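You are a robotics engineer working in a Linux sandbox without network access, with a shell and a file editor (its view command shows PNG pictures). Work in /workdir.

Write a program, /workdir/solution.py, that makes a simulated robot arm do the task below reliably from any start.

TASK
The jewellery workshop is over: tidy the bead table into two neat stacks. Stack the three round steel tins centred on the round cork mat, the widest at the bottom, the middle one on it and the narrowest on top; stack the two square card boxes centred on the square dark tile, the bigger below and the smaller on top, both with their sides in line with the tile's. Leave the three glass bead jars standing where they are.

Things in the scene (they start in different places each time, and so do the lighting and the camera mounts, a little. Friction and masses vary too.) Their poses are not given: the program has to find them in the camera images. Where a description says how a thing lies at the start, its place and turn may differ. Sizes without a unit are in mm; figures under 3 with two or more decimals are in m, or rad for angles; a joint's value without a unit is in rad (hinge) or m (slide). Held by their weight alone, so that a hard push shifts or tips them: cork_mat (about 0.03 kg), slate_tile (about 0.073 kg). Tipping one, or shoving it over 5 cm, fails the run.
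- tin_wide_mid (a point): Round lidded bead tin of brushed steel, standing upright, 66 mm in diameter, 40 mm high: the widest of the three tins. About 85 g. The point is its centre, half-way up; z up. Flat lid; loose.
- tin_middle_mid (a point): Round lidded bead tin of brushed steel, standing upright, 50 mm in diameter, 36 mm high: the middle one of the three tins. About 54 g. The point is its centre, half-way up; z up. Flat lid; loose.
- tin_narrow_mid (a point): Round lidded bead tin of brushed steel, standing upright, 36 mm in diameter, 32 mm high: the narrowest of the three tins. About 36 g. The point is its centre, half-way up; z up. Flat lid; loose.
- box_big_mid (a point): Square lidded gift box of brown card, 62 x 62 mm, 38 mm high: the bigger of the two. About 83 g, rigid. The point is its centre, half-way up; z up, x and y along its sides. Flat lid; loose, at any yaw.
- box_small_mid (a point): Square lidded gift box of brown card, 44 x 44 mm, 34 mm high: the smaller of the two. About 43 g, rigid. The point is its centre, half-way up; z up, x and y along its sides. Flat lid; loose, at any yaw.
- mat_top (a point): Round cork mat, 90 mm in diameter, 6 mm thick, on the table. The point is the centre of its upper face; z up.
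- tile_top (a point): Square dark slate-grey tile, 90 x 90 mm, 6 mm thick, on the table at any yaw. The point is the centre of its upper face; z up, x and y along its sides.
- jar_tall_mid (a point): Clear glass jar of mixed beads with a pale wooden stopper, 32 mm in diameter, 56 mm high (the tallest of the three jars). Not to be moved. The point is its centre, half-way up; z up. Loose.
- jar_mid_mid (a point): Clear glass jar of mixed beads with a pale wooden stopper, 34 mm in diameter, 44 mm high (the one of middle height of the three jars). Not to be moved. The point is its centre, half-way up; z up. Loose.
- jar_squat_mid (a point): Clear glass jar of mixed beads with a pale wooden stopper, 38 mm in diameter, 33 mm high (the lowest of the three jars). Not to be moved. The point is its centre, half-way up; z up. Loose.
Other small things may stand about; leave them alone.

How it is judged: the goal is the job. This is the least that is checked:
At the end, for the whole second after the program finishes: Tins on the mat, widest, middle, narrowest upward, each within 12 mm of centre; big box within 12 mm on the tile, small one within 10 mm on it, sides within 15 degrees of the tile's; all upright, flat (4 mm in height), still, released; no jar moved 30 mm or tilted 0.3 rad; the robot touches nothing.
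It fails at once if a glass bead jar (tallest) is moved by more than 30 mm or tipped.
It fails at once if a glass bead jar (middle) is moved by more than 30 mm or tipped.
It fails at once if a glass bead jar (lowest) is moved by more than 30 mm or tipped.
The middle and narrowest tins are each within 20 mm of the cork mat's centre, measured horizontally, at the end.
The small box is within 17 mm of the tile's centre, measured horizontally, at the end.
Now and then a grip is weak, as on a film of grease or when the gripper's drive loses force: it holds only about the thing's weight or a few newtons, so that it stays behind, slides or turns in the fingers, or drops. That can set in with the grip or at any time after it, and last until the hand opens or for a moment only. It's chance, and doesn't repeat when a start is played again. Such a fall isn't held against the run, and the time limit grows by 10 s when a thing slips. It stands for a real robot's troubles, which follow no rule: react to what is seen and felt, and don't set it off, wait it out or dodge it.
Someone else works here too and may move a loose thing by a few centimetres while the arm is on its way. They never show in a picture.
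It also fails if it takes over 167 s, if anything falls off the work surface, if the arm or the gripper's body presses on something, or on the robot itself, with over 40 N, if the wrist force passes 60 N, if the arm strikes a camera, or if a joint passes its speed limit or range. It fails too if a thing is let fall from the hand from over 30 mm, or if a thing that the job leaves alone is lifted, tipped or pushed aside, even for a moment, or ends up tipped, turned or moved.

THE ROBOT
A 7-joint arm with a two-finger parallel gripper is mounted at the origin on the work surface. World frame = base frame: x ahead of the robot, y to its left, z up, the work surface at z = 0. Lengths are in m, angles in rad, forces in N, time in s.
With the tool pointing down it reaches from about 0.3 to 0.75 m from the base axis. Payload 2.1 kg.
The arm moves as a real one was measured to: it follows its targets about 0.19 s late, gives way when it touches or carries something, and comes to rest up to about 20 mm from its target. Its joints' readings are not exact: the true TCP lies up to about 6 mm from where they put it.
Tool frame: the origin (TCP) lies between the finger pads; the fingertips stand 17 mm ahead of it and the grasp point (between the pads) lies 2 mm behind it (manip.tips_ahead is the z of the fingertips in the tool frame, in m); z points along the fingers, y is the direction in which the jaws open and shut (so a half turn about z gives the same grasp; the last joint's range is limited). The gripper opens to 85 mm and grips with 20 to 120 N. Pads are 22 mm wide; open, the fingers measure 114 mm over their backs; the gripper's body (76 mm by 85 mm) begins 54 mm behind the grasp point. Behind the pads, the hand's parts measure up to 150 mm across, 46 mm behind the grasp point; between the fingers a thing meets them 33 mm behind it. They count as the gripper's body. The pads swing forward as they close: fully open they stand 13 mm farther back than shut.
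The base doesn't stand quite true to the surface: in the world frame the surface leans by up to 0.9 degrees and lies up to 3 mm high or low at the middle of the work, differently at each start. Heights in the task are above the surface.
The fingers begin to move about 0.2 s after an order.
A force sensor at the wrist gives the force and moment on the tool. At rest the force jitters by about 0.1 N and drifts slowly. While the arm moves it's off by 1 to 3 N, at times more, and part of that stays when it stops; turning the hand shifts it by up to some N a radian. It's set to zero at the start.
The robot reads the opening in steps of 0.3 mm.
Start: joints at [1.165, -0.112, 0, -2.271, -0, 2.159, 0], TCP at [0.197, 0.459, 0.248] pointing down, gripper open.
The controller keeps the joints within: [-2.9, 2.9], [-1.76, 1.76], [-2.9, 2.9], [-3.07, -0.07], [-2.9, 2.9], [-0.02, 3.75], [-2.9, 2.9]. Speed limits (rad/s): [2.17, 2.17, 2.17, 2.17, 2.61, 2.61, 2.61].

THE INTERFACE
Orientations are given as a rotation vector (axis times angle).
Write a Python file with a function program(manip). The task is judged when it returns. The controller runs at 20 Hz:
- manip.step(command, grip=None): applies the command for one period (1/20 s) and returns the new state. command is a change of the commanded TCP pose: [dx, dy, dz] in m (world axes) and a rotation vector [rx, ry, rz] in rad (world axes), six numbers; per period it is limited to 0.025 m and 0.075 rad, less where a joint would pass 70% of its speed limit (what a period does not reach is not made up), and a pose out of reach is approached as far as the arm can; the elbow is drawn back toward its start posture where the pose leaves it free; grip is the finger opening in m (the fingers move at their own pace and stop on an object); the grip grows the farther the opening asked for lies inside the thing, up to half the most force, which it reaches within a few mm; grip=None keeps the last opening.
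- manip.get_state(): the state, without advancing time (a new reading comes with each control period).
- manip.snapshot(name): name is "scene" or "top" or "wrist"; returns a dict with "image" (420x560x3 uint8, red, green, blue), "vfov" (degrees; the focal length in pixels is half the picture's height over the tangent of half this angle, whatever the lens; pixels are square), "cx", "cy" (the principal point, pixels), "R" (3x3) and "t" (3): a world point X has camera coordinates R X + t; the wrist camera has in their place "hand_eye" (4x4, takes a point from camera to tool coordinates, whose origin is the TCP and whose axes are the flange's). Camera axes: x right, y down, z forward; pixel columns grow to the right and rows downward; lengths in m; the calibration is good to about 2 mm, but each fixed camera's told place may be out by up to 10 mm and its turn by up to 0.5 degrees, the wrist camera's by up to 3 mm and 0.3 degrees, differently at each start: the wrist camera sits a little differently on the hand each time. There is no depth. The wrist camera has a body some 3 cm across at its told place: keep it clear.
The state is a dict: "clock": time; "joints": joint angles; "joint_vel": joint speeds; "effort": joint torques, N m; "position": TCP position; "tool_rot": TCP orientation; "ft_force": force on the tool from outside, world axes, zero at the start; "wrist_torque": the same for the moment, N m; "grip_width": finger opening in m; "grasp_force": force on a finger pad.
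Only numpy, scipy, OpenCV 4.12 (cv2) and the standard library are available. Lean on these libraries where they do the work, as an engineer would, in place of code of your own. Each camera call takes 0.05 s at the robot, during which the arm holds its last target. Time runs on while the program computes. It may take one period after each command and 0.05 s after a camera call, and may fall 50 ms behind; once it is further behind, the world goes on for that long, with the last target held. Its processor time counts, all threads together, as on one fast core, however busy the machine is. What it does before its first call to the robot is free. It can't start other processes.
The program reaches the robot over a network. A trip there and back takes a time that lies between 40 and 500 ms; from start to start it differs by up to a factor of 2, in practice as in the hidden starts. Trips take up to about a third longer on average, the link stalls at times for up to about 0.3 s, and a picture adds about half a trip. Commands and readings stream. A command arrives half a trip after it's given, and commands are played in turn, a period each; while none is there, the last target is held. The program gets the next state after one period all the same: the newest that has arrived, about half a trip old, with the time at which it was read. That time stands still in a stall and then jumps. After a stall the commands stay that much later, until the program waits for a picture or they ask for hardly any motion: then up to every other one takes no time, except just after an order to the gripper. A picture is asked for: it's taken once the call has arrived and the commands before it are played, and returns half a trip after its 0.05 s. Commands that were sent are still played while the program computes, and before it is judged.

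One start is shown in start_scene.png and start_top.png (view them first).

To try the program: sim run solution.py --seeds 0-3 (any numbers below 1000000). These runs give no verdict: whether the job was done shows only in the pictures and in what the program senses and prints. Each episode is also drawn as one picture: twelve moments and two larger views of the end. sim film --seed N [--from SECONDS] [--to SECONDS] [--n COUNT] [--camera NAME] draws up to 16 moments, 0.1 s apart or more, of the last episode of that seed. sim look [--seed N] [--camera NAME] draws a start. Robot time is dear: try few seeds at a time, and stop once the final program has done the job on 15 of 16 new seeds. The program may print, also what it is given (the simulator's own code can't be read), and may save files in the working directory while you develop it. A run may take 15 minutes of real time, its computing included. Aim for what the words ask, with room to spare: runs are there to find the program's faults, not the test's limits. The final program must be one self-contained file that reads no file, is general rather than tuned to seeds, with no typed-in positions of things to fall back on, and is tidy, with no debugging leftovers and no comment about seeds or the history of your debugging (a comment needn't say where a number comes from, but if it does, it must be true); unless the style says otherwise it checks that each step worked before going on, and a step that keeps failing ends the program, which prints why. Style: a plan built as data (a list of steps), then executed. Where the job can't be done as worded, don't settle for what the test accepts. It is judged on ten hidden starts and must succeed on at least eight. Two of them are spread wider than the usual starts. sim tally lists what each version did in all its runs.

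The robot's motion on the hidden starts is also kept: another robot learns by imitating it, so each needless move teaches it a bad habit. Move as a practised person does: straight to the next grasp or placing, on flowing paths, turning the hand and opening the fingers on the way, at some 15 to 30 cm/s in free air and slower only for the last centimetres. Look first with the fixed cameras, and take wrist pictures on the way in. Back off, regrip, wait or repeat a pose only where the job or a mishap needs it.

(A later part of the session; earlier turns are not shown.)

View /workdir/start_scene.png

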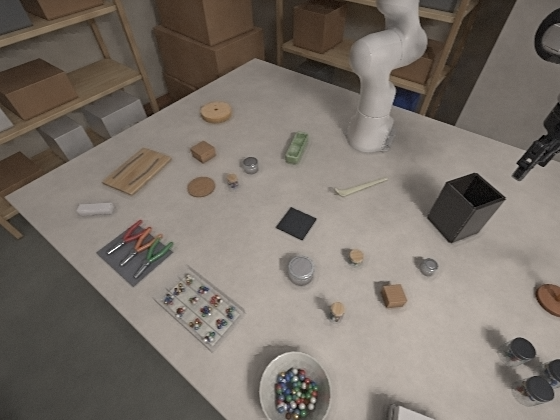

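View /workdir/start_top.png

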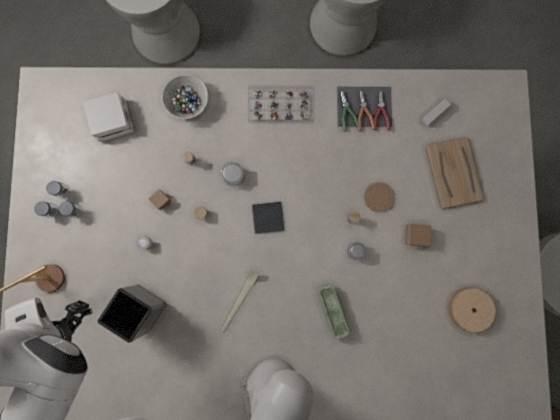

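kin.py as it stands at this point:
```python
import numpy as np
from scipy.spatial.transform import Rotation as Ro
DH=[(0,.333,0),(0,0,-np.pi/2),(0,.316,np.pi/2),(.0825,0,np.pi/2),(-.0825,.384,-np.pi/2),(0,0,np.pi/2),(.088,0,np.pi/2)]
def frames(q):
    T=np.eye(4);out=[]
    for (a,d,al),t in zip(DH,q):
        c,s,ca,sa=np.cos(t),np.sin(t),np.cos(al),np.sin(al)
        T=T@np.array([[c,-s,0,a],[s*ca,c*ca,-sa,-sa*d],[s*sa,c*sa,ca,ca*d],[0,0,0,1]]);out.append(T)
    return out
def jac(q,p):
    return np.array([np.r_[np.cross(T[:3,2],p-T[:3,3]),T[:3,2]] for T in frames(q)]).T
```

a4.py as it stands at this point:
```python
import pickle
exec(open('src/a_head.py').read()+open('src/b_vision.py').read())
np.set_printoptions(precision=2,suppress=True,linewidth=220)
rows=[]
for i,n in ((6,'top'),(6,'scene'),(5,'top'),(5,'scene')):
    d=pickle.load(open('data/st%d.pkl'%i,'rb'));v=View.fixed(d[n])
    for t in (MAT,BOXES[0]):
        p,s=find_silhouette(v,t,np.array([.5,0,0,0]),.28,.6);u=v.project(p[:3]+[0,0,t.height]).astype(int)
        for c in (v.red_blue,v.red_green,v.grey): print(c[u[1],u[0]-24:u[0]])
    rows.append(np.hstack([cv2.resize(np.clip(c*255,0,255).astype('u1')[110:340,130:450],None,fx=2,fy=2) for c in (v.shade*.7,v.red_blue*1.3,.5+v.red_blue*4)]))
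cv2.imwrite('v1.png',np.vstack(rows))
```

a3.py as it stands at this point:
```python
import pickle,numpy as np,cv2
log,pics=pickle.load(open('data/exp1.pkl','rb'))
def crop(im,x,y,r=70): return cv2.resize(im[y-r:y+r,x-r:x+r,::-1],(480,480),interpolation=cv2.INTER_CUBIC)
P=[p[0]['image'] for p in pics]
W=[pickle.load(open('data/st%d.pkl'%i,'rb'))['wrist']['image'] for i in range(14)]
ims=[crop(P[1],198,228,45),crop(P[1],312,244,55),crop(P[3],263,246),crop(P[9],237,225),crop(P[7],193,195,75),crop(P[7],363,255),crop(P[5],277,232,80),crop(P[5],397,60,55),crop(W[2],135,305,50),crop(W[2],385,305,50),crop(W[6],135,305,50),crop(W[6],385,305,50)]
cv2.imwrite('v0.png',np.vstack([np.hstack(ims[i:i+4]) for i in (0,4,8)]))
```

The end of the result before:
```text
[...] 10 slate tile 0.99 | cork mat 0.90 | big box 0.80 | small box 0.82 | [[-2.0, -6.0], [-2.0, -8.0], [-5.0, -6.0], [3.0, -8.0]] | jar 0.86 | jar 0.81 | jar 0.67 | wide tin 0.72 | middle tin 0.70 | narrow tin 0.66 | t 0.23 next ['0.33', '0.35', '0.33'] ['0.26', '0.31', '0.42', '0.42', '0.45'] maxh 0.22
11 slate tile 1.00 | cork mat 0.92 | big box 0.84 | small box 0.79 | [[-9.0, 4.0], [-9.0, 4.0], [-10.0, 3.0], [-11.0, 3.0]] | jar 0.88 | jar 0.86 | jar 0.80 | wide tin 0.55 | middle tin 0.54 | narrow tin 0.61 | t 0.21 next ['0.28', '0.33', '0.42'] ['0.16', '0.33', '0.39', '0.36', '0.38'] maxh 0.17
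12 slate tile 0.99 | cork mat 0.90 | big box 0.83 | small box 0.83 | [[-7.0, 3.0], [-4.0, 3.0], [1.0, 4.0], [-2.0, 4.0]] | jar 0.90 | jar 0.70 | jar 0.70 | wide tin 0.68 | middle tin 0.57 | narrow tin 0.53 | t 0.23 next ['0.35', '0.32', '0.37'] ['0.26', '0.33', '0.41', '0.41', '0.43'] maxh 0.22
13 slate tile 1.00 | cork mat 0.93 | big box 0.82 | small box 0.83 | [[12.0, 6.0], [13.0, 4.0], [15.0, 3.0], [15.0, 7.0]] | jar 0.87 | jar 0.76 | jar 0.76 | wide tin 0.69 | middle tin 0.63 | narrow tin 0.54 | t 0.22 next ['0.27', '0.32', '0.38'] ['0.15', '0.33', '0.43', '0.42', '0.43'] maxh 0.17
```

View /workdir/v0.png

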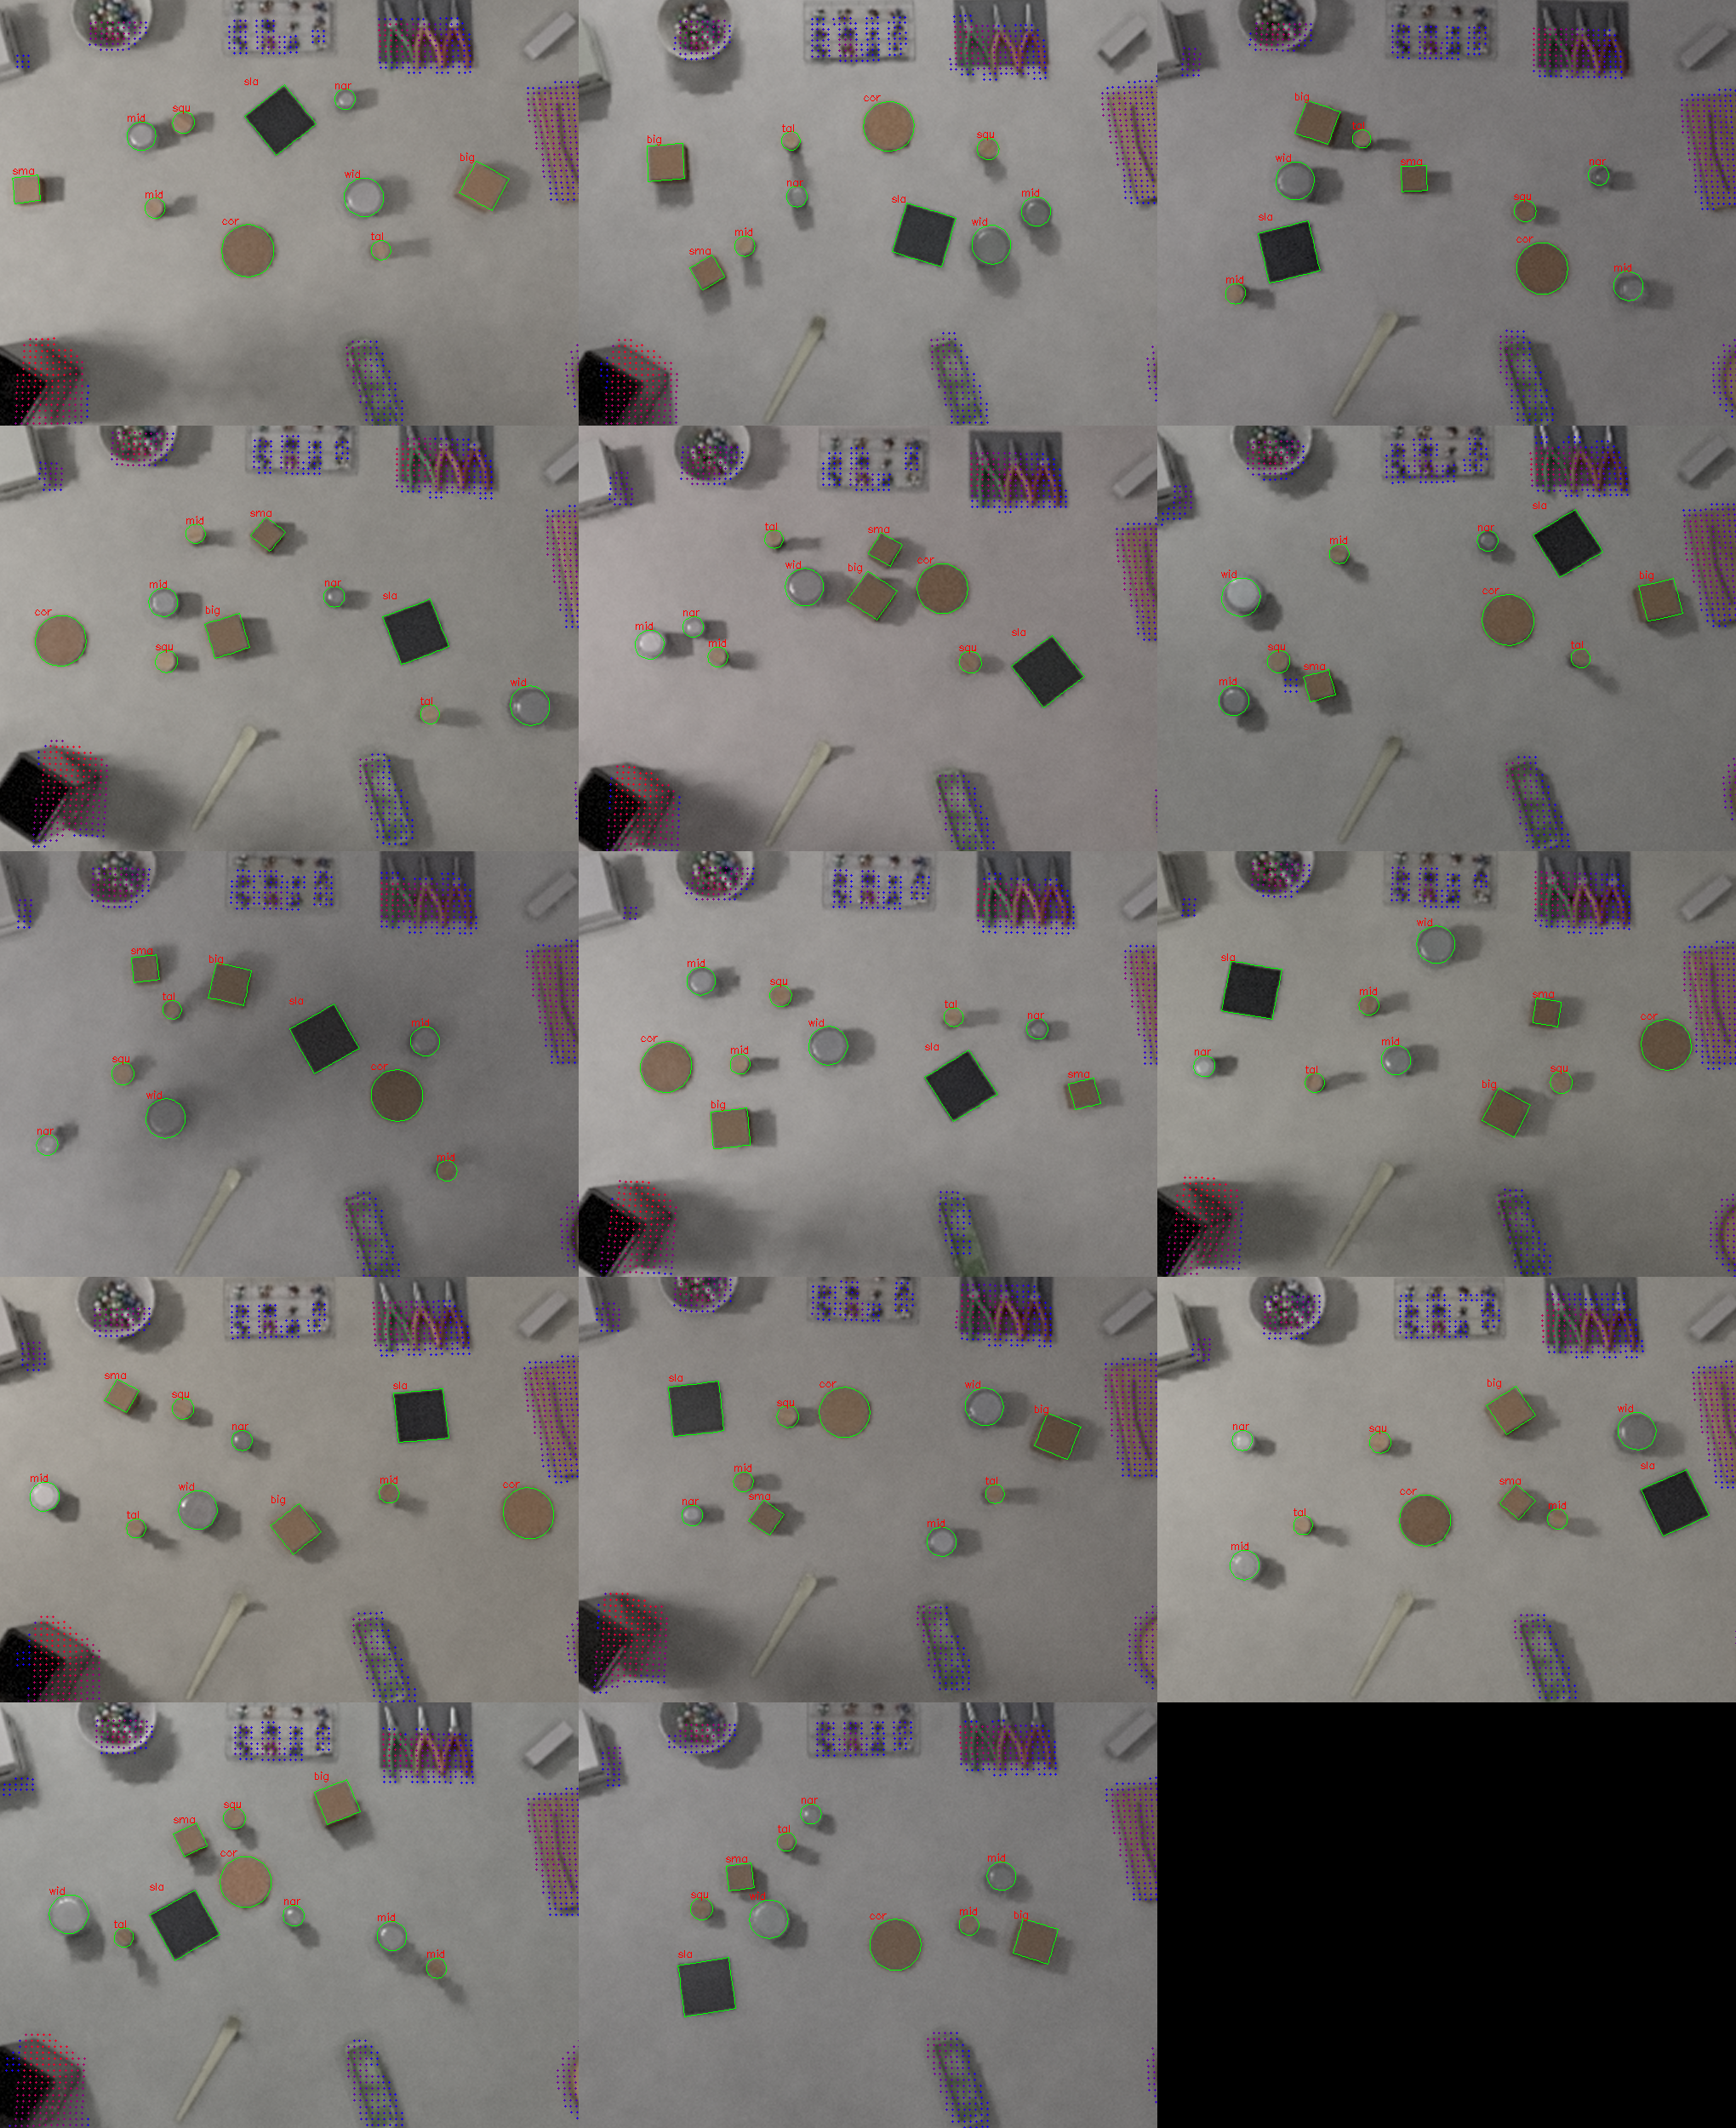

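```bash
cd /workdir; cat > a5.py <<'E'
import pickle,glob
def LOG(*a): pass
exec(open('src/a_head.py').read()+open('src/b_vision.py').read())
np.set_printoptions(precision=2,suppress=True,linewidth=220)
for i in range(14):
    d=pickle.load(open('data/st%d.pkl'%i,'rb'));top,sc=View.fixed(d['top']),View.fixed(d['scene'])
    P=survey(top,sc)
    nx=[np.r_[p[:2],s] for p,s in (find_lid([top,sc],t,np.array([.5,0,0,0]),.28,.6) for t in TINS)]
    top.visible[:]=1;sc.visible[:]=1
    print(i,*nx,'conf',*[np.array([find_lid([top,sc],t,P[u],.015,.015)[1] for u in TINS]) for t in TINS])
E
python3 a5.py
cat > src/c_arm.py <<'E'
# ---------------------------------------------------------------------- motion

PERIOD = 0.05
CRUISE, ACCELERATION = 0.28, 0.6
TURN_RADIUS = 0.24      # a turn of the hand counts as a path of this radius
LINKS = ((0, 0.333, 0), (0, 0, -1), (0, 0.316, 1), (0.0825, 0, 1),
         (-0.0825, 0.384, -1), (0, 0, 1), (0.088, 0, 1))    # a, d, quarter twists
JOINT_LAG = np.array([0.11, 0.22, 0.11, 0.22, 0.08, 0.20, 0.19])
JOINT_FRICTION = np.array([0.012, 0.020, 0.012, 0.020, 0.020, 0.022, 0.022])


def jacobian(joints, tcp):
    rotation, origin, axes, origins = np.eye(3), np.zeros(3), [], []
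    for (a, d, twist), angle in zip(LINKS, joints):
        c, s, straight = np.cos(angle), np.sin(angle), 1 - abs(twist)
        origin = origin + rotation @ [a, -twist * d, straight * d]
        rotation = rotation @ [[c, -s, 0], [s * straight, c * straight, -twist],
                               [s * twist, c * twist, straight]]
        axes.append(rotation[:, 2])
        origins.append(origin)
    return np.hstack([np.cross(axes, tcp - np.array(origins)), axes]).T


def pointing_down(yaw):
    return Rotation.from_euler("xz", [np.pi, yaw])


def path_length(path):
    steps = np.linalg.norm(np.diff(path, axis=0) * [1, 1, 1, TURN_RADIUS], axis=1)
    return np.r_[0, np.cumsum(steps + 1e-9)]


def curve(*controls):
    """Evenly spaced poses on a Bezier curve."""
    path = BPoly(np.array(controls)[:, None], [0, 1])(np.linspace(0, 1, 300))
    length = path_length(path)
    return interp1d(length, path, axis=0)(np.linspace(0, length[-1], 80))


def timed(path, limit=CRUISE):
    """One pose per period along a path, from rest to rest; limit may vary along it."""
    length = path_length(path)
    spacing = length[-1] / (len(path) - 1)
    bend = np.linalg.norm(np.gradient(np.gradient(path[:, :3], axis=0), axis=0), axis=1)
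    speed = np.minimum(limit, spacing * np.sqrt(2 * ACCELERATION / (bend + 1e-18)))
    speed[[0, -1]] = 0
    speed = np.sqrt(np.min(speed ** 2 + 2 * ACCELERATION * np.abs(length - length[:, None]), axis=1))
    times = np.r_[0, np.cumsum(2 * np.diff(length) / (speed[1:] + speed[:-1]))]
    ticks = np.clip(np.arange(0, times[-1] + 2 * PERIOD, PERIOD), 0, times[-1])
    poses = gaussian_filter1d(interp1d(times, path, axis=0)(ticks), 1.0, axis=0, mode="nearest")
    poses[-1] = path[-1]
    return poses


class Arm:
    """Follows hand poses, making up for the joints' lag and friction."""

    def __init__(self, manip):
        self.manip = manip
        self.state = manip.get_state()
        self.rest_posture = self.state["joints"].copy()
        heading = self.rotation.apply([1, 0, 0])
        self.goal = np.append(self.state["position"], np.arctan2(heading[1], heading[0]))
        self.opening = self.state["grip_width"]
        self.sent = (self.state["position"].copy(), self.rotation)
        self.trail = deque([self.goal] * 20, maxlen=20)
        self.forces = deque([self.state["ft_force"][2]] * 12, maxlen=12)
        self.backlog = self.stalled = 0
        self.rates, self.trim, self.push = np.zeros(7), np.zeros(7), np.zeros(7)

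    @property
    def rotation(self):
        return Rotation.from_rotvec(self.state["tool_rot"])

    @property
    def pose(self):
        heading = self.rotation.apply([1, 0, 0])
        yaw = self.goal[3] + wrap(np.arctan2(heading[1], heading[0]) - self.goal[3])
        return np.append(self.state["position"], yaw)

    def tracking_error(self):
        """Error from the nearest pose that was asked for about one network trip ago."""
        pose = self.pose
        recent = np.array(self.trail)[-6 - self.backlog:-2]
        recent = np.linspace(recent[:-1], recent[1:], 12).reshape(-1, 4)
        nearest = recent[np.linalg.norm((recent - pose) * [1, 1, 1, 0.1], axis=1).argmin()]
        return np.r_[nearest[:3] - pose[:3],
                     (pointing_down(nearest[3]) * self.rotation.inv()).as_rotvec()]

    def track(self, goal):
        """Spend one period heading for goal."""
        jac = jacobian(self.state["joints"], self.state["position"])
        ahead = self.state["joints"] + 3 * PERIOD * self.rates
        jac = jacobian(ahead, self.state["position"] + jac[:3] @ (ahead - self.state["joints"]))
        inverse = np.linalg.pinv(jac)
        move = (goal - self.goal) / PERIOD
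        elbow = (np.eye(7) - inverse @ jac) @ self.state["joint_vel"]
        rates = inverse @ np.r_[move[:3], 0, 0, move[3]] + elbow
        error = np.clip(inverse @ self.tracking_error(), -0.03, 0.03) * (self.stalled == 0)

        self.trim = np.clip(self.trim + G['ki'] * PERIOD * error, -0.04, 0.04)
        wanted = JOINT_FRICTION * np.tanh((rates + G['ke'] * error) / G['v0']) + G['kp'] * error
        self.push += G['a'] * (wanted - self.push)
        lead = jac @ (JOINT_LAG * (rates + G['m'] * (rates - self.rates) / PERIOD) + self.push + self.trim)
        position, rotation = self.sent
        shift = goal[:3] + lead[:3] - position
        turn = (Rotation.from_rotvec(lead[3:]) * pointing_down(goal[3]) * rotation.inv()).as_rotvec()
        command = np.r_[shift, turn]
        command /= max(1, np.linalg.norm(shift) / 0.024, np.linalg.norm(turn) / 0.073,
                       np.abs(inverse @ command).max() / 0.072)
        self.sent = (position + command[:3], Rotation.from_rotvec(command[3:]) * rotation)
        self.goal, self.rates = goal, rates
        self.send(command)

    def hold(self):
        """Spend one period with the target left as it is."""
        self.backlog = max(self.backlog - 1, 0)
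        self.send(np.zeros(6))

    def send(self, command):
        clock = self.state["clock"]
        self.state = self.manip.step(command, self.opening)
        self.stalled = self.stalled + 1 if self.state["clock"] == clock else 0
        if self.stalled > 1:
            self.backlog = min(max(self.backlog, self.stalled), 10)
        self.trail.append(self.goal)
        self.forces.append(self.state["ft_force"][2])

    def follow(self, poses, stop=None):
        """Track timed poses; returns whether stop() ended the move early."""
        for pose in poses:
            self.track(pose)
            if stop and stop():
                return True
        return False

    def snapshot(self, camera):
        shot = self.manip.snapshot(camera)
        self.state = self.manip.get_state()
        self.trail.extend([self.goal] * 20)
        self.backlog = 0
        return shot


E
cat > ts.py <<'E'
import sys,kin
from multiprocessing import Pool
exec(open('src/a_head.py').read()+open('src/c_arm.py').read())
np.set_printoptions(precision=1,suppress=True,linewidth=200)
E=np.eye(4);E[2,3]=.2634
class M:
    def __init__(s,rng):
        s.q0=np.array([1.165,-.112,0,-2.271,0,2.159,0]);s.q=s.q0.copy();s.qd=s.q0.copy();s.v=0*s.q
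        T=kin.frames(s.q)[-1]@E;s.p=T[:3,3];s.R=Rotation.from_matrix(T[:3,:3])
        u=lambda a:rng.uniform(1-a,1+a,7)
        s.tau=np.array([.12,.25,.11,.26,.08,.22,.22])*u(.2);s.m=np.array([.02,.03,.018,.028,.01,.022,.018])*u(.2);s.d=np.array([.017,.022,.016,.023,.023,.024,.026])*u(.3);s.b=rng.uniform(-.014,.014,7)*[.3,1,.3,1,.3,1,.4]
        n=rng.integers(2,5);s.buf=deque([s.st()]*n,maxlen=n)
    def st(s):
        T=kin.frames(s.q)[-1]@E;s.t=getattr(s,'t',0)+.05
        return dict(clock=s.t,joints=s.q.copy(),joint_vel=s.v.copy(),position=T[:3,3],tool_rot=Rotation.from_matrix(T[:3,:3]).as_rotvec(),grip_width=.085,ft_force=np.zeros(3))
    def get_state(s): return s.buf[0]
    def snapshot(s,n):
        for i in range(7): s.step(np.zeros(6))
    def step(s,c,g=None):
        out=s.buf[0]
        s.p=s.p+c[:3];s.R=Rotation.from_rotvec(c[3:])*s.R
        for it in range(2):
            T=kin.frames(s.qd)[-1]@E;J=jacobian(s.qd,T[:3,3]);Ji=np.linalg.pinv(J)
            s.qd=s.qd+Ji@np.r_[s.p-T[:3,3],(s.R*Rotation.from_matrix(T[:3,:3]).inv()).as_rotvec()]+(it==0)*.03*(np.eye(7)-Ji@J)@((s.q0-s.qd)*[0,1,1,1,1,1,0])
        for k in range(10):
            v=s.v+.005*(s.qd-s.q-s.b-s.tau*s.v)/s.m;s.v=np.sign(v)*np.maximum(abs(v)-.005*s.d/s.m,0);s.q=s.q+.005*s.v
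        s.buf.append(s.st());return out
def ev(g):
    global G;G=g;R=[]
    for seed in range(8):
        rng=np.random.default_rng(seed);m=M(rng);a=Arm(m)
        for k in range(5):
            r,az=rng.uniform(.42,.7),rng.uniform(-.7,.7);t=np.array([r*np.cos(az),r*np.sin(az),.12,az+rng.uniform(-1,1)]);s=a.goal
            h=max(s[2],.15);s1=s.copy();s1[2]=h;t1=t.copy();t1[2]=h
            path=curve(s,s1,s1,t1,t1,t);dense=np.linspace(path[:-1],path[1:],10).reshape(-1,4);dev=[]
            a.follow(timed(path),lambda:dev.append(np.linalg.norm(dense[:,:3]-a.pose[:3],axis=1).min()));v=np.linalg.norm(jacobian(m.q,t[:3])[:3]@m.v);a.snapshot(0);e0=np.linalg.norm((a.pose-t)[:3])
            u=t+np.r_[rng.normal(0,.008,2),-.095,0];path=curve(t,u+.07*UP,u+.06*UP,u+.04*UP,u);ee=[]
            a.follow(timed(path,np.interp(path[:,2]-u[2],[.01,.05],[.06,.2])),lambda:ee.append(distance(a.pose,u)*(a.pose[2]<.06)))
            for i in range(4): a.track(u)
            for i in range(8): a.hold()
            R.append([max(dev),v,e0,max(ee),distance(a.pose,u),abs(a.pose[2]-u[2]),np.linalg.norm(a.tracking_error()[3:])])
    R=np.array(R)*1e3;return '%s %s %s'%(g,R.mean(0),R.max(0))
b=dict(ki=1.5,ke=2,v0=.03,kp=.3,a=.6,m=.1)
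L=eval(sys.argv[1])
print('dev v hover descent_xy final_xy z rot')
for r in Pool(4).map(ev,[{**b,**x} for x in L]): print(r)
E
time OPENBLAS_NUM_THREADS=1 python3 ts.py "[{},dict(ki=.7),dict(ki=2.5),dict(ke=0),dict(ke=1),dict(ke=4),dict(v0=.015,ke=1),dict(v0=.06),dict(kp=0),dict(kp=.8),dict(a=1),dict(m=0)]"
```

```text
0 [0.53 0.56 0.27] [ 0.24 -0.17  0.3 ] [ 0.24 -0.16  0.33] conf [0.76 0.47 0.32] [0.63 0.8  0.44] [0.44 0.68 0.71]
1 [ 0.24 -0.14  0.31] [ 0.25 -0.14  0.33] [ 0.24 -0.15  0.32] conf [0.68 0.51 0.28] [0.54 0.68 0.43] [0.4 0.5 0.6]
2 [0.55 0.18 0.29] [ 0.26 -0.16  0.27] [ 0.25 -0.16  0.32] conf [0.77 0.29 0.23] [0.57 0.49 0.29] [0.41 0.5  0.43]
3 [0.5  0.59 0.33] [0.49 0.6  0.44] [ 0.24 -0.17  0.38] conf [0.68 0.49 0.29] [0.55 0.74 0.43] [0.42 0.65 0.64]
4 [0.49 0.6  0.33] [0.5  0.6  0.34] [ 0.22 -0.17  0.29] conf [0.77 0.51 0.31] [0.63 0.68 0.43] [0.45 0.57 0.58]
5 [0.55 0.29 0.41] [0.37 0.31 0.43] [0.37 0.3  0.44] conf [0.69 0.66 0.31] [0.58 0.68 0.56] [0.48 0.5  0.75]
6 [0.54 0.56 0.27] [0.49 0.6  0.38] [0.49 0.6  0.35] conf [0.68 0.5  0.27] [0.46 0.62 0.37] [0.37 0.47 0.54]
7 [0.49 0.6  0.32] [0.5  0.6  0.35] [ 0.24 -0.17  0.35] conf [0.8  0.42 0.28] [0.64 0.79 0.47] [0.46 0.66 0.64]
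8 [0.51 0.59 0.4 ] [0.5  0.59 0.56] [0.5  0.59 0.44] conf [0.74 0.39 0.25] [0.64 0.64 0.36] [0.47 0.54 0.58]
9 [ 0.44 -0.05  0.32] [ 0.44 -0.06  0.35] [ 0.25 -0.16  0.38] conf [0.69 0.54 0.32] [0.63 0.71 0.48] [0.46 0.53 0.67]
10 [0.5  0.6  0.33] [0.5  0.6  0.35] [ 0.24 -0.16  0.33] conf [0.72 0.49 0.35] [0.57 0.7  0.44] [0.4  0.6  0.65]
11 [ 0.24 -0.17  0.28] [ 0.23 -0.17  0.33] [ 0.23 -0.17  0.42] conf [0.55 0.43 0.31] [0.38 0.54 0.49] [0.32 0.45 0.6 ]
12 [0.48 0.33 0.35] [0.47 0.32 0.32] [ 0.24 -0.16  0.37] conf [0.68 0.41 0.21] [0.62 0.56 0.37] [0.48 0.45 0.53]
13 [0.47 0.12 0.27] [ 0.24 -0.16  0.32] [ 0.24 -0.16  0.38] conf [0.69 0.5  0.3 ] [0.61 0.63 0.42] [0.45 0.5  0.54]
dev v hover descent_xy final_xy z rot
multiprocessing.pool.RemoteTraceback: 
"""
Traceback (most recent call last):
  File "/workdir/ts.py", line 31, in ev
    rng=np.random.default_rng(seed);m=M(rng);a=Arm(m)
                                      ~^^^^^
  File "/workdir/ts.py", line 12, in __init__
    n=rng.integers(2,5);s.buf=deque([s.st()]*n,maxlen=n)
                              ~~~~~^^^^^^^^^^^^^^^^^^^^^
TypeError: an integer is required
"""

The above exception was the direct cause of the following exception:

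Traceback (most recent call last):
  File "/workdir/ts.py", line 46, in <module>
    for r in Pool(4).map(ev,[{**b,**x} for x in L]): print(r)
             ~~~~~~~~~~~^^^^^^^^^^^^^^^^^^^^^^^^^^^
TypeError: an integer is required

real	0m0.691s
user	0m0.543s
sys	0m0.137s
```

```bash
cd /workdir; sed -i 's/n=rng.integers(2,5)/n=int(rng.integers(2,5))/' ts.py
time OPENBLAS_NUM_THREADS=1 python3 ts.py "[{},dict(ki=.7),dict(ki=2.5),dict(ke=0),dict(ke=1),dict(ke=4),dict(v0=.015,ke=1),dict(v0=.06),dict(kp=0),dict(kp=.8),dict(a=1),dict(m=0)]"
```

```text
dev v hover descent_xy final_xy z rot
{'ki': 1.5, 'ke': 2, 'v0': 0.03, 'kp': 0.3, 'a': 0.6, 'm': 0.1} [13.5 23.8  8.4  6.8  3.7  2.7 10.6] [24.2 80.3 23.3 13.1  9.  11.  18.9]
{'ki': 0.7, 'ke': 2, 'v0': 0.03, 'kp': 0.3, 'a': 0.6, 'm': 0.1} [12.5 19.8  6.4  6.9  3.6  2.8  9.6] [21.5 69.  15.  13.8  9.5  8.  22.7]
{'ki': 2.5, 'ke': 2, 'v0': 0.03, 'kp': 0.3, 'a': 0.6, 'm': 0.1} [15.1 31.3 10.2  7.5  4.7  3.3 12.1] [25.  80.8 25.8 14.7 11.2 12.1 33.7]
{'ki': 1.5, 'ke': 0, 'v0': 0.03, 'kp': 0.3, 'a': 0.6, 'm': 0.1} [14.7 19.7  8.9  7.4  4.7  3.9 12.4] [28.4 76.9 21.4 14.  13.  12.6 30.1]
{'ki': 1.5, 'ke': 1, 'v0': 0.03, 'kp': 0.3, 'a': 0.6, 'm': 0.1} [14.  22.2  8.6  7.   4.   2.9 10.8] [25.1 83.8 23.9 12.6 10.1 11.7 22.6]
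{'ki': 1.5, 'ke': 4, 'v0': 0.03, 'kp': 0.3, 'a': 0.6, 'm': 0.1} [13.2 26.1  7.8  7.1  3.9  2.7 10.6] [23.9 75.1 21.8 15.8  9.2  9.9 24.8]
{'ki': 1.5, 'ke': 1, 'v0': 0.015, 'kp': 0.3, 'a': 0.6, 'm': 0.1} [13.2 24.6  8.4  6.5  3.7  2.7 10.1] [22.9 88.2 24.7 12.   9.1 10.5 18.6]
{'ki': 1.5, 'ke': 2, 'v0': 0.06, 'kp': 0.3, 'a': 0.6, 'm': 0.1} [14.6 22.3  8.7  7.7  4.5  3.  12. ] [27.1 79.  23.  13.1  9.4 12.3 21.5]
{'ki': 1.5, 'ke': 2, 'v0': 0.03, 'kp': 0, 'a': 0.6, 'm': 0.1} [14.2 22.2  9.2  7.4  4.3  3.1 11.3] [27.  81.1 19.  13.7  9.6 12.1 21.4]
{'ki': 1.5, 'ke': 2, 'v0': 0.03, 'kp': 0.8, 'a': 0.6, 'm': 0.1} [13.1 29.5  7.5  7.5  4.7  2.9 14.3] [22.8 86.5 25.4 16.3 17.2  8.8 64.8]
{'ki': 1.5, 'ke': 2, 'v0': 0.03, 'kp': 0.3, 'a': 1, 'm': 0.1} [12.9 21.9  7.4  6.8  3.7  2.8 10.7] [24.9 72.  19.7 14.   8.4 10.8 19.4]
{'ki': 1.5, 'ke': 2, 'v0': 0.03, 'kp': 0.3, 'a': 0.6, 'm': 0} [18.2 54.2 14.7  7.4  5.7  4.6 15. ] [ 39.9 120.1  28.6  12.7  12.   12.   36. ]

real	0m13.145s
user	0m46.615s
sys	0m0.241s
```

```bash
cd /workdir; cat > a6.py <<'E'
import pickle
from kin import *
from scipy.optimize import least_squares
np.set_printoptions(precision=1,suppress=True,linewidth=200)
log,pics=pickle.load(open('data/exp1.pkl','rb'))
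E=np.eye(4);E[2,3]=.2634
q0=np.array([1.165,-.112,0,-2.271,0,2.159,0]); Q=np.array([l[3]['joints'] for l in log]); t=np.array([l[3]['clock'] for l in log])
T0=frames(q0)[-1]@E; dp=T0[:3,3]-log[0][0]; dR=Ro.from_rotvec(log[0][1]).inv()*Ro.from_matrix(T0[:3,:3])
tt=np.arange(0,25.8,.05); idx=np.clip(np.searchsorted(t,tt)-1,0,None)
def ik(k,w):
    q=q0.copy();out=[];ts=[]
    for i,(p,r,g,s) in enumerate(log[:460]):
      for n in range(max(1,round((t[i+1]-t[i])/.05))):
        for it in range(3):
            T=frames(q)[-1]@E;J=jac(q,T[:3,3]);Ji=np.linalg.pinv(J)
            q=q+Ji@np.r_[p+dp-T[:3,3],(Ro.from_rotvec(r)*dR*Ro.from_matrix(T[:3,:3]).inv()).as_rotvec()]+(k*(np.eye(7)-Ji@J)@((q0-q)*w) if it==0 else 0)
        out.append(q);ts.append(t[i]+.05*n)
    return np.array(ts),np.array(out)
def sim(x,ts,D):
    tau,m,d,b,dl=x.reshape(5,7);T=np.arange(0,25.8,.01);U=np.array([np.interp(T-dl[j],ts,D[:,j]) for j in range(7)]).T-b
    q=Q[0].copy();v=0*q;o=[]
    for u in U:
        v=m*v+.01*(u-q);v=np.sign(v)*np.maximum(abs(v)-.01*d,0)/(m+.01*tau);q=q+.01*v;o.append(q)
    o=np.array(o);return np.array([np.interp(t[:450],T,o[:,j]) for j in range(7)]).T-Q[:450]
from multiprocessing import Pool
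def go(a):
    ts,D=ik(*a);S=np.tile(np.eye(7),(450,5))
    r=least_squares(lambda x:sim(x,ts,D).ravel(),np.repeat([.2,.02,.02,0,.1],7),jac_sparsity=S,loss='soft_l1',f_scale=.003,max_nfev=40,diff_step=1e-3,x_scale=np.repeat([.1,.01,.01,.01,.1],7))
    return a,r.x.reshape(5,7)*1e3,r.fun.reshape(-1,7).std(0)*1e3
for a,x,e in Pool(4).map(go,[(k,(0,1,1,1,1,1,0)) for k in (.03,.036,.042)]+[(k,(0,0,1,0,0,0,0)) for k in (.04,.045,.05,.06)]+[(.045,(0,1,1,1,0,1,0))]): print(a,e,'\n',x)
E
OPENBLAS_NUM_THREADS=1 python3 a6.py
```

```text
(0.03, (0, 1, 1, 1, 1, 1, 0)) [12.4  3.4 13.9  7.6  4.6  5.5  6.1] 
 [[189.1 220.3  92.7 204.5 122.6 222.8 287.1]
 [ 29.8  22.6  22.2  13.2  16.8  15.7  37.5]
 [ 26.5  22.6  22.4  24.3  21.9  24.2  31.4]
 [ -1.6 -13.    4.7   0.3  -4.2 -13.4  -2.6]
 [ 92.9 181.6 213.3 208.3 171.5 164.   58.3]]
(0.036, (0, 1, 1, 1, 1, 1, 0)) [22.4  3.3 26.   7.6  8.7  5.5  7.9] 
 [[213.8 207.    8.5 210.1 271.1 238.6 305. ]
 [ 12.3  17.6  18.6  14.4  11.5  19.4  43.8]
 [ 49.2  21.6  36.4  24.3  19.2  24.4  33.1]
 [ -3.4 -13.3  11.3   0.3  -6.4 -13.5  -1. ]
 [ 42.8 203.  325.2 202.2 156.1 145.7  31.2]]
(0.042, (0, 1, 1, 1, 1, 1, 0)) [28.2  3.3 36.   7.7 13.2  5.5  9.7] 
 [[309.  203.5  -7.2 213.8 422.3 239.3 319.2]
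 [  7.   13.9  13.6  15.   10.2  19.8  48.8]
 [ 58.   20.   47.9  24.3  16.4  24.5  35.3]
 [ -3.4 -13.2  14.6   0.2  -7.3 -13.4  -0.8]
 [-21.1 215.4 361.2 198.6 136.5 143.8   9.8]]
(0.04, (0, 0, 1, 0, 0, 0, 0)) [15.2  3.3 16.   7.6  3.7  5.5  6.6] 
 [[195.1 213.4  29.1 204.5  -3.4 189.1 294.3]
 [ 19.   20.3  19.6  13.1   4.7   8.1  40.5]
 [ 30.2  22.2  25.4  24.3  23.5  24.2  30.3]
 [-10.6 -13.2  14.6   0.3  -8.1 -13.5   0.7]
 [ 80.  191.4 320.  208.5 322.9 201.6  48.3]]
(0.045, (0, 0, 1, 0, 0, 0, 0)) [21.8  3.3 23.7  7.6  7.6  5.5  7.8] 
 [[217.1 200.1  11.3 209.4 294.8 223.5 305.4]
 [  5.7  16.   18.9  14.2  -0.6  15.6  44.4]
 [ 42.5  21.5  33.3  24.3  17.2  24.4  31.8]
 [-10.  -13.3  17.6   0.3  -9.1 -13.5   1.3]
 [ 58.8 210.5 351.8 203.2 176.  163.1  31. ]]
(0.05, (0, 0, 1, 0, 0, 0, 0)) [26.3  3.3 30.6  7.7 10.8  5.5  8.9] 
 [[302.2 204.2   2.1 210.2 410.8 239.5 312.3]
 [  6.4  16.4  17.5  14.3   8.7  19.9  47. ]
 [ 51.6  21.2  38.9  24.3  16.1  24.6  34.5]
 [-10.5 -13.5  19.    0.3 -10.1 -13.5   0.1]
 [-23.1 207.5 370.6 202.4 135.  143.4  19.4]]
(0.06, (0, 0, 1, 0, 0, 0, 0)) [31.4  3.4 43.4  7.7 16.4  5.5 11. ] 
 [[ 450.   171.3  -11.4  205.4  599.3  248.   324.7]
 [  -2.3    7.2   13.2   13.2    2.9   23.1   51.6]
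 [  65.1   19.5   46.9   24.2   11.8   24.8   38.6]
 [ -11.7  -13.5   19.6    0.2  -10.1  -13.5   -1.6]
 [-139.4  251.7  451.6  207.8  140.1  131.7   -0.4]]
(0.045, (0, 1, 1, 1, 0, 1, 0)) [25.4  3.3 30.1  7.7 10.6  5.5  8.8] 
 [[276.  205.    1.4 213.3 381.  240.1 316.3]
 [  9.3  16.8  17.5  15.   10.   20.1  47.9]
 [ 53.3  21.3  39.9  24.3  16.8  24.5  34.3]
 [ -7.6 -13.4  16.1   0.2  -8.8 -13.5  -0. ]
 [-11.  206.3 357.8 199.  136.1 142.9  15.4]]
scipy/optimize/_lsq/least_squares.py:235: RuntimeWarning: overflow encountered in square
  z = (f / f_scale) ** 2
```

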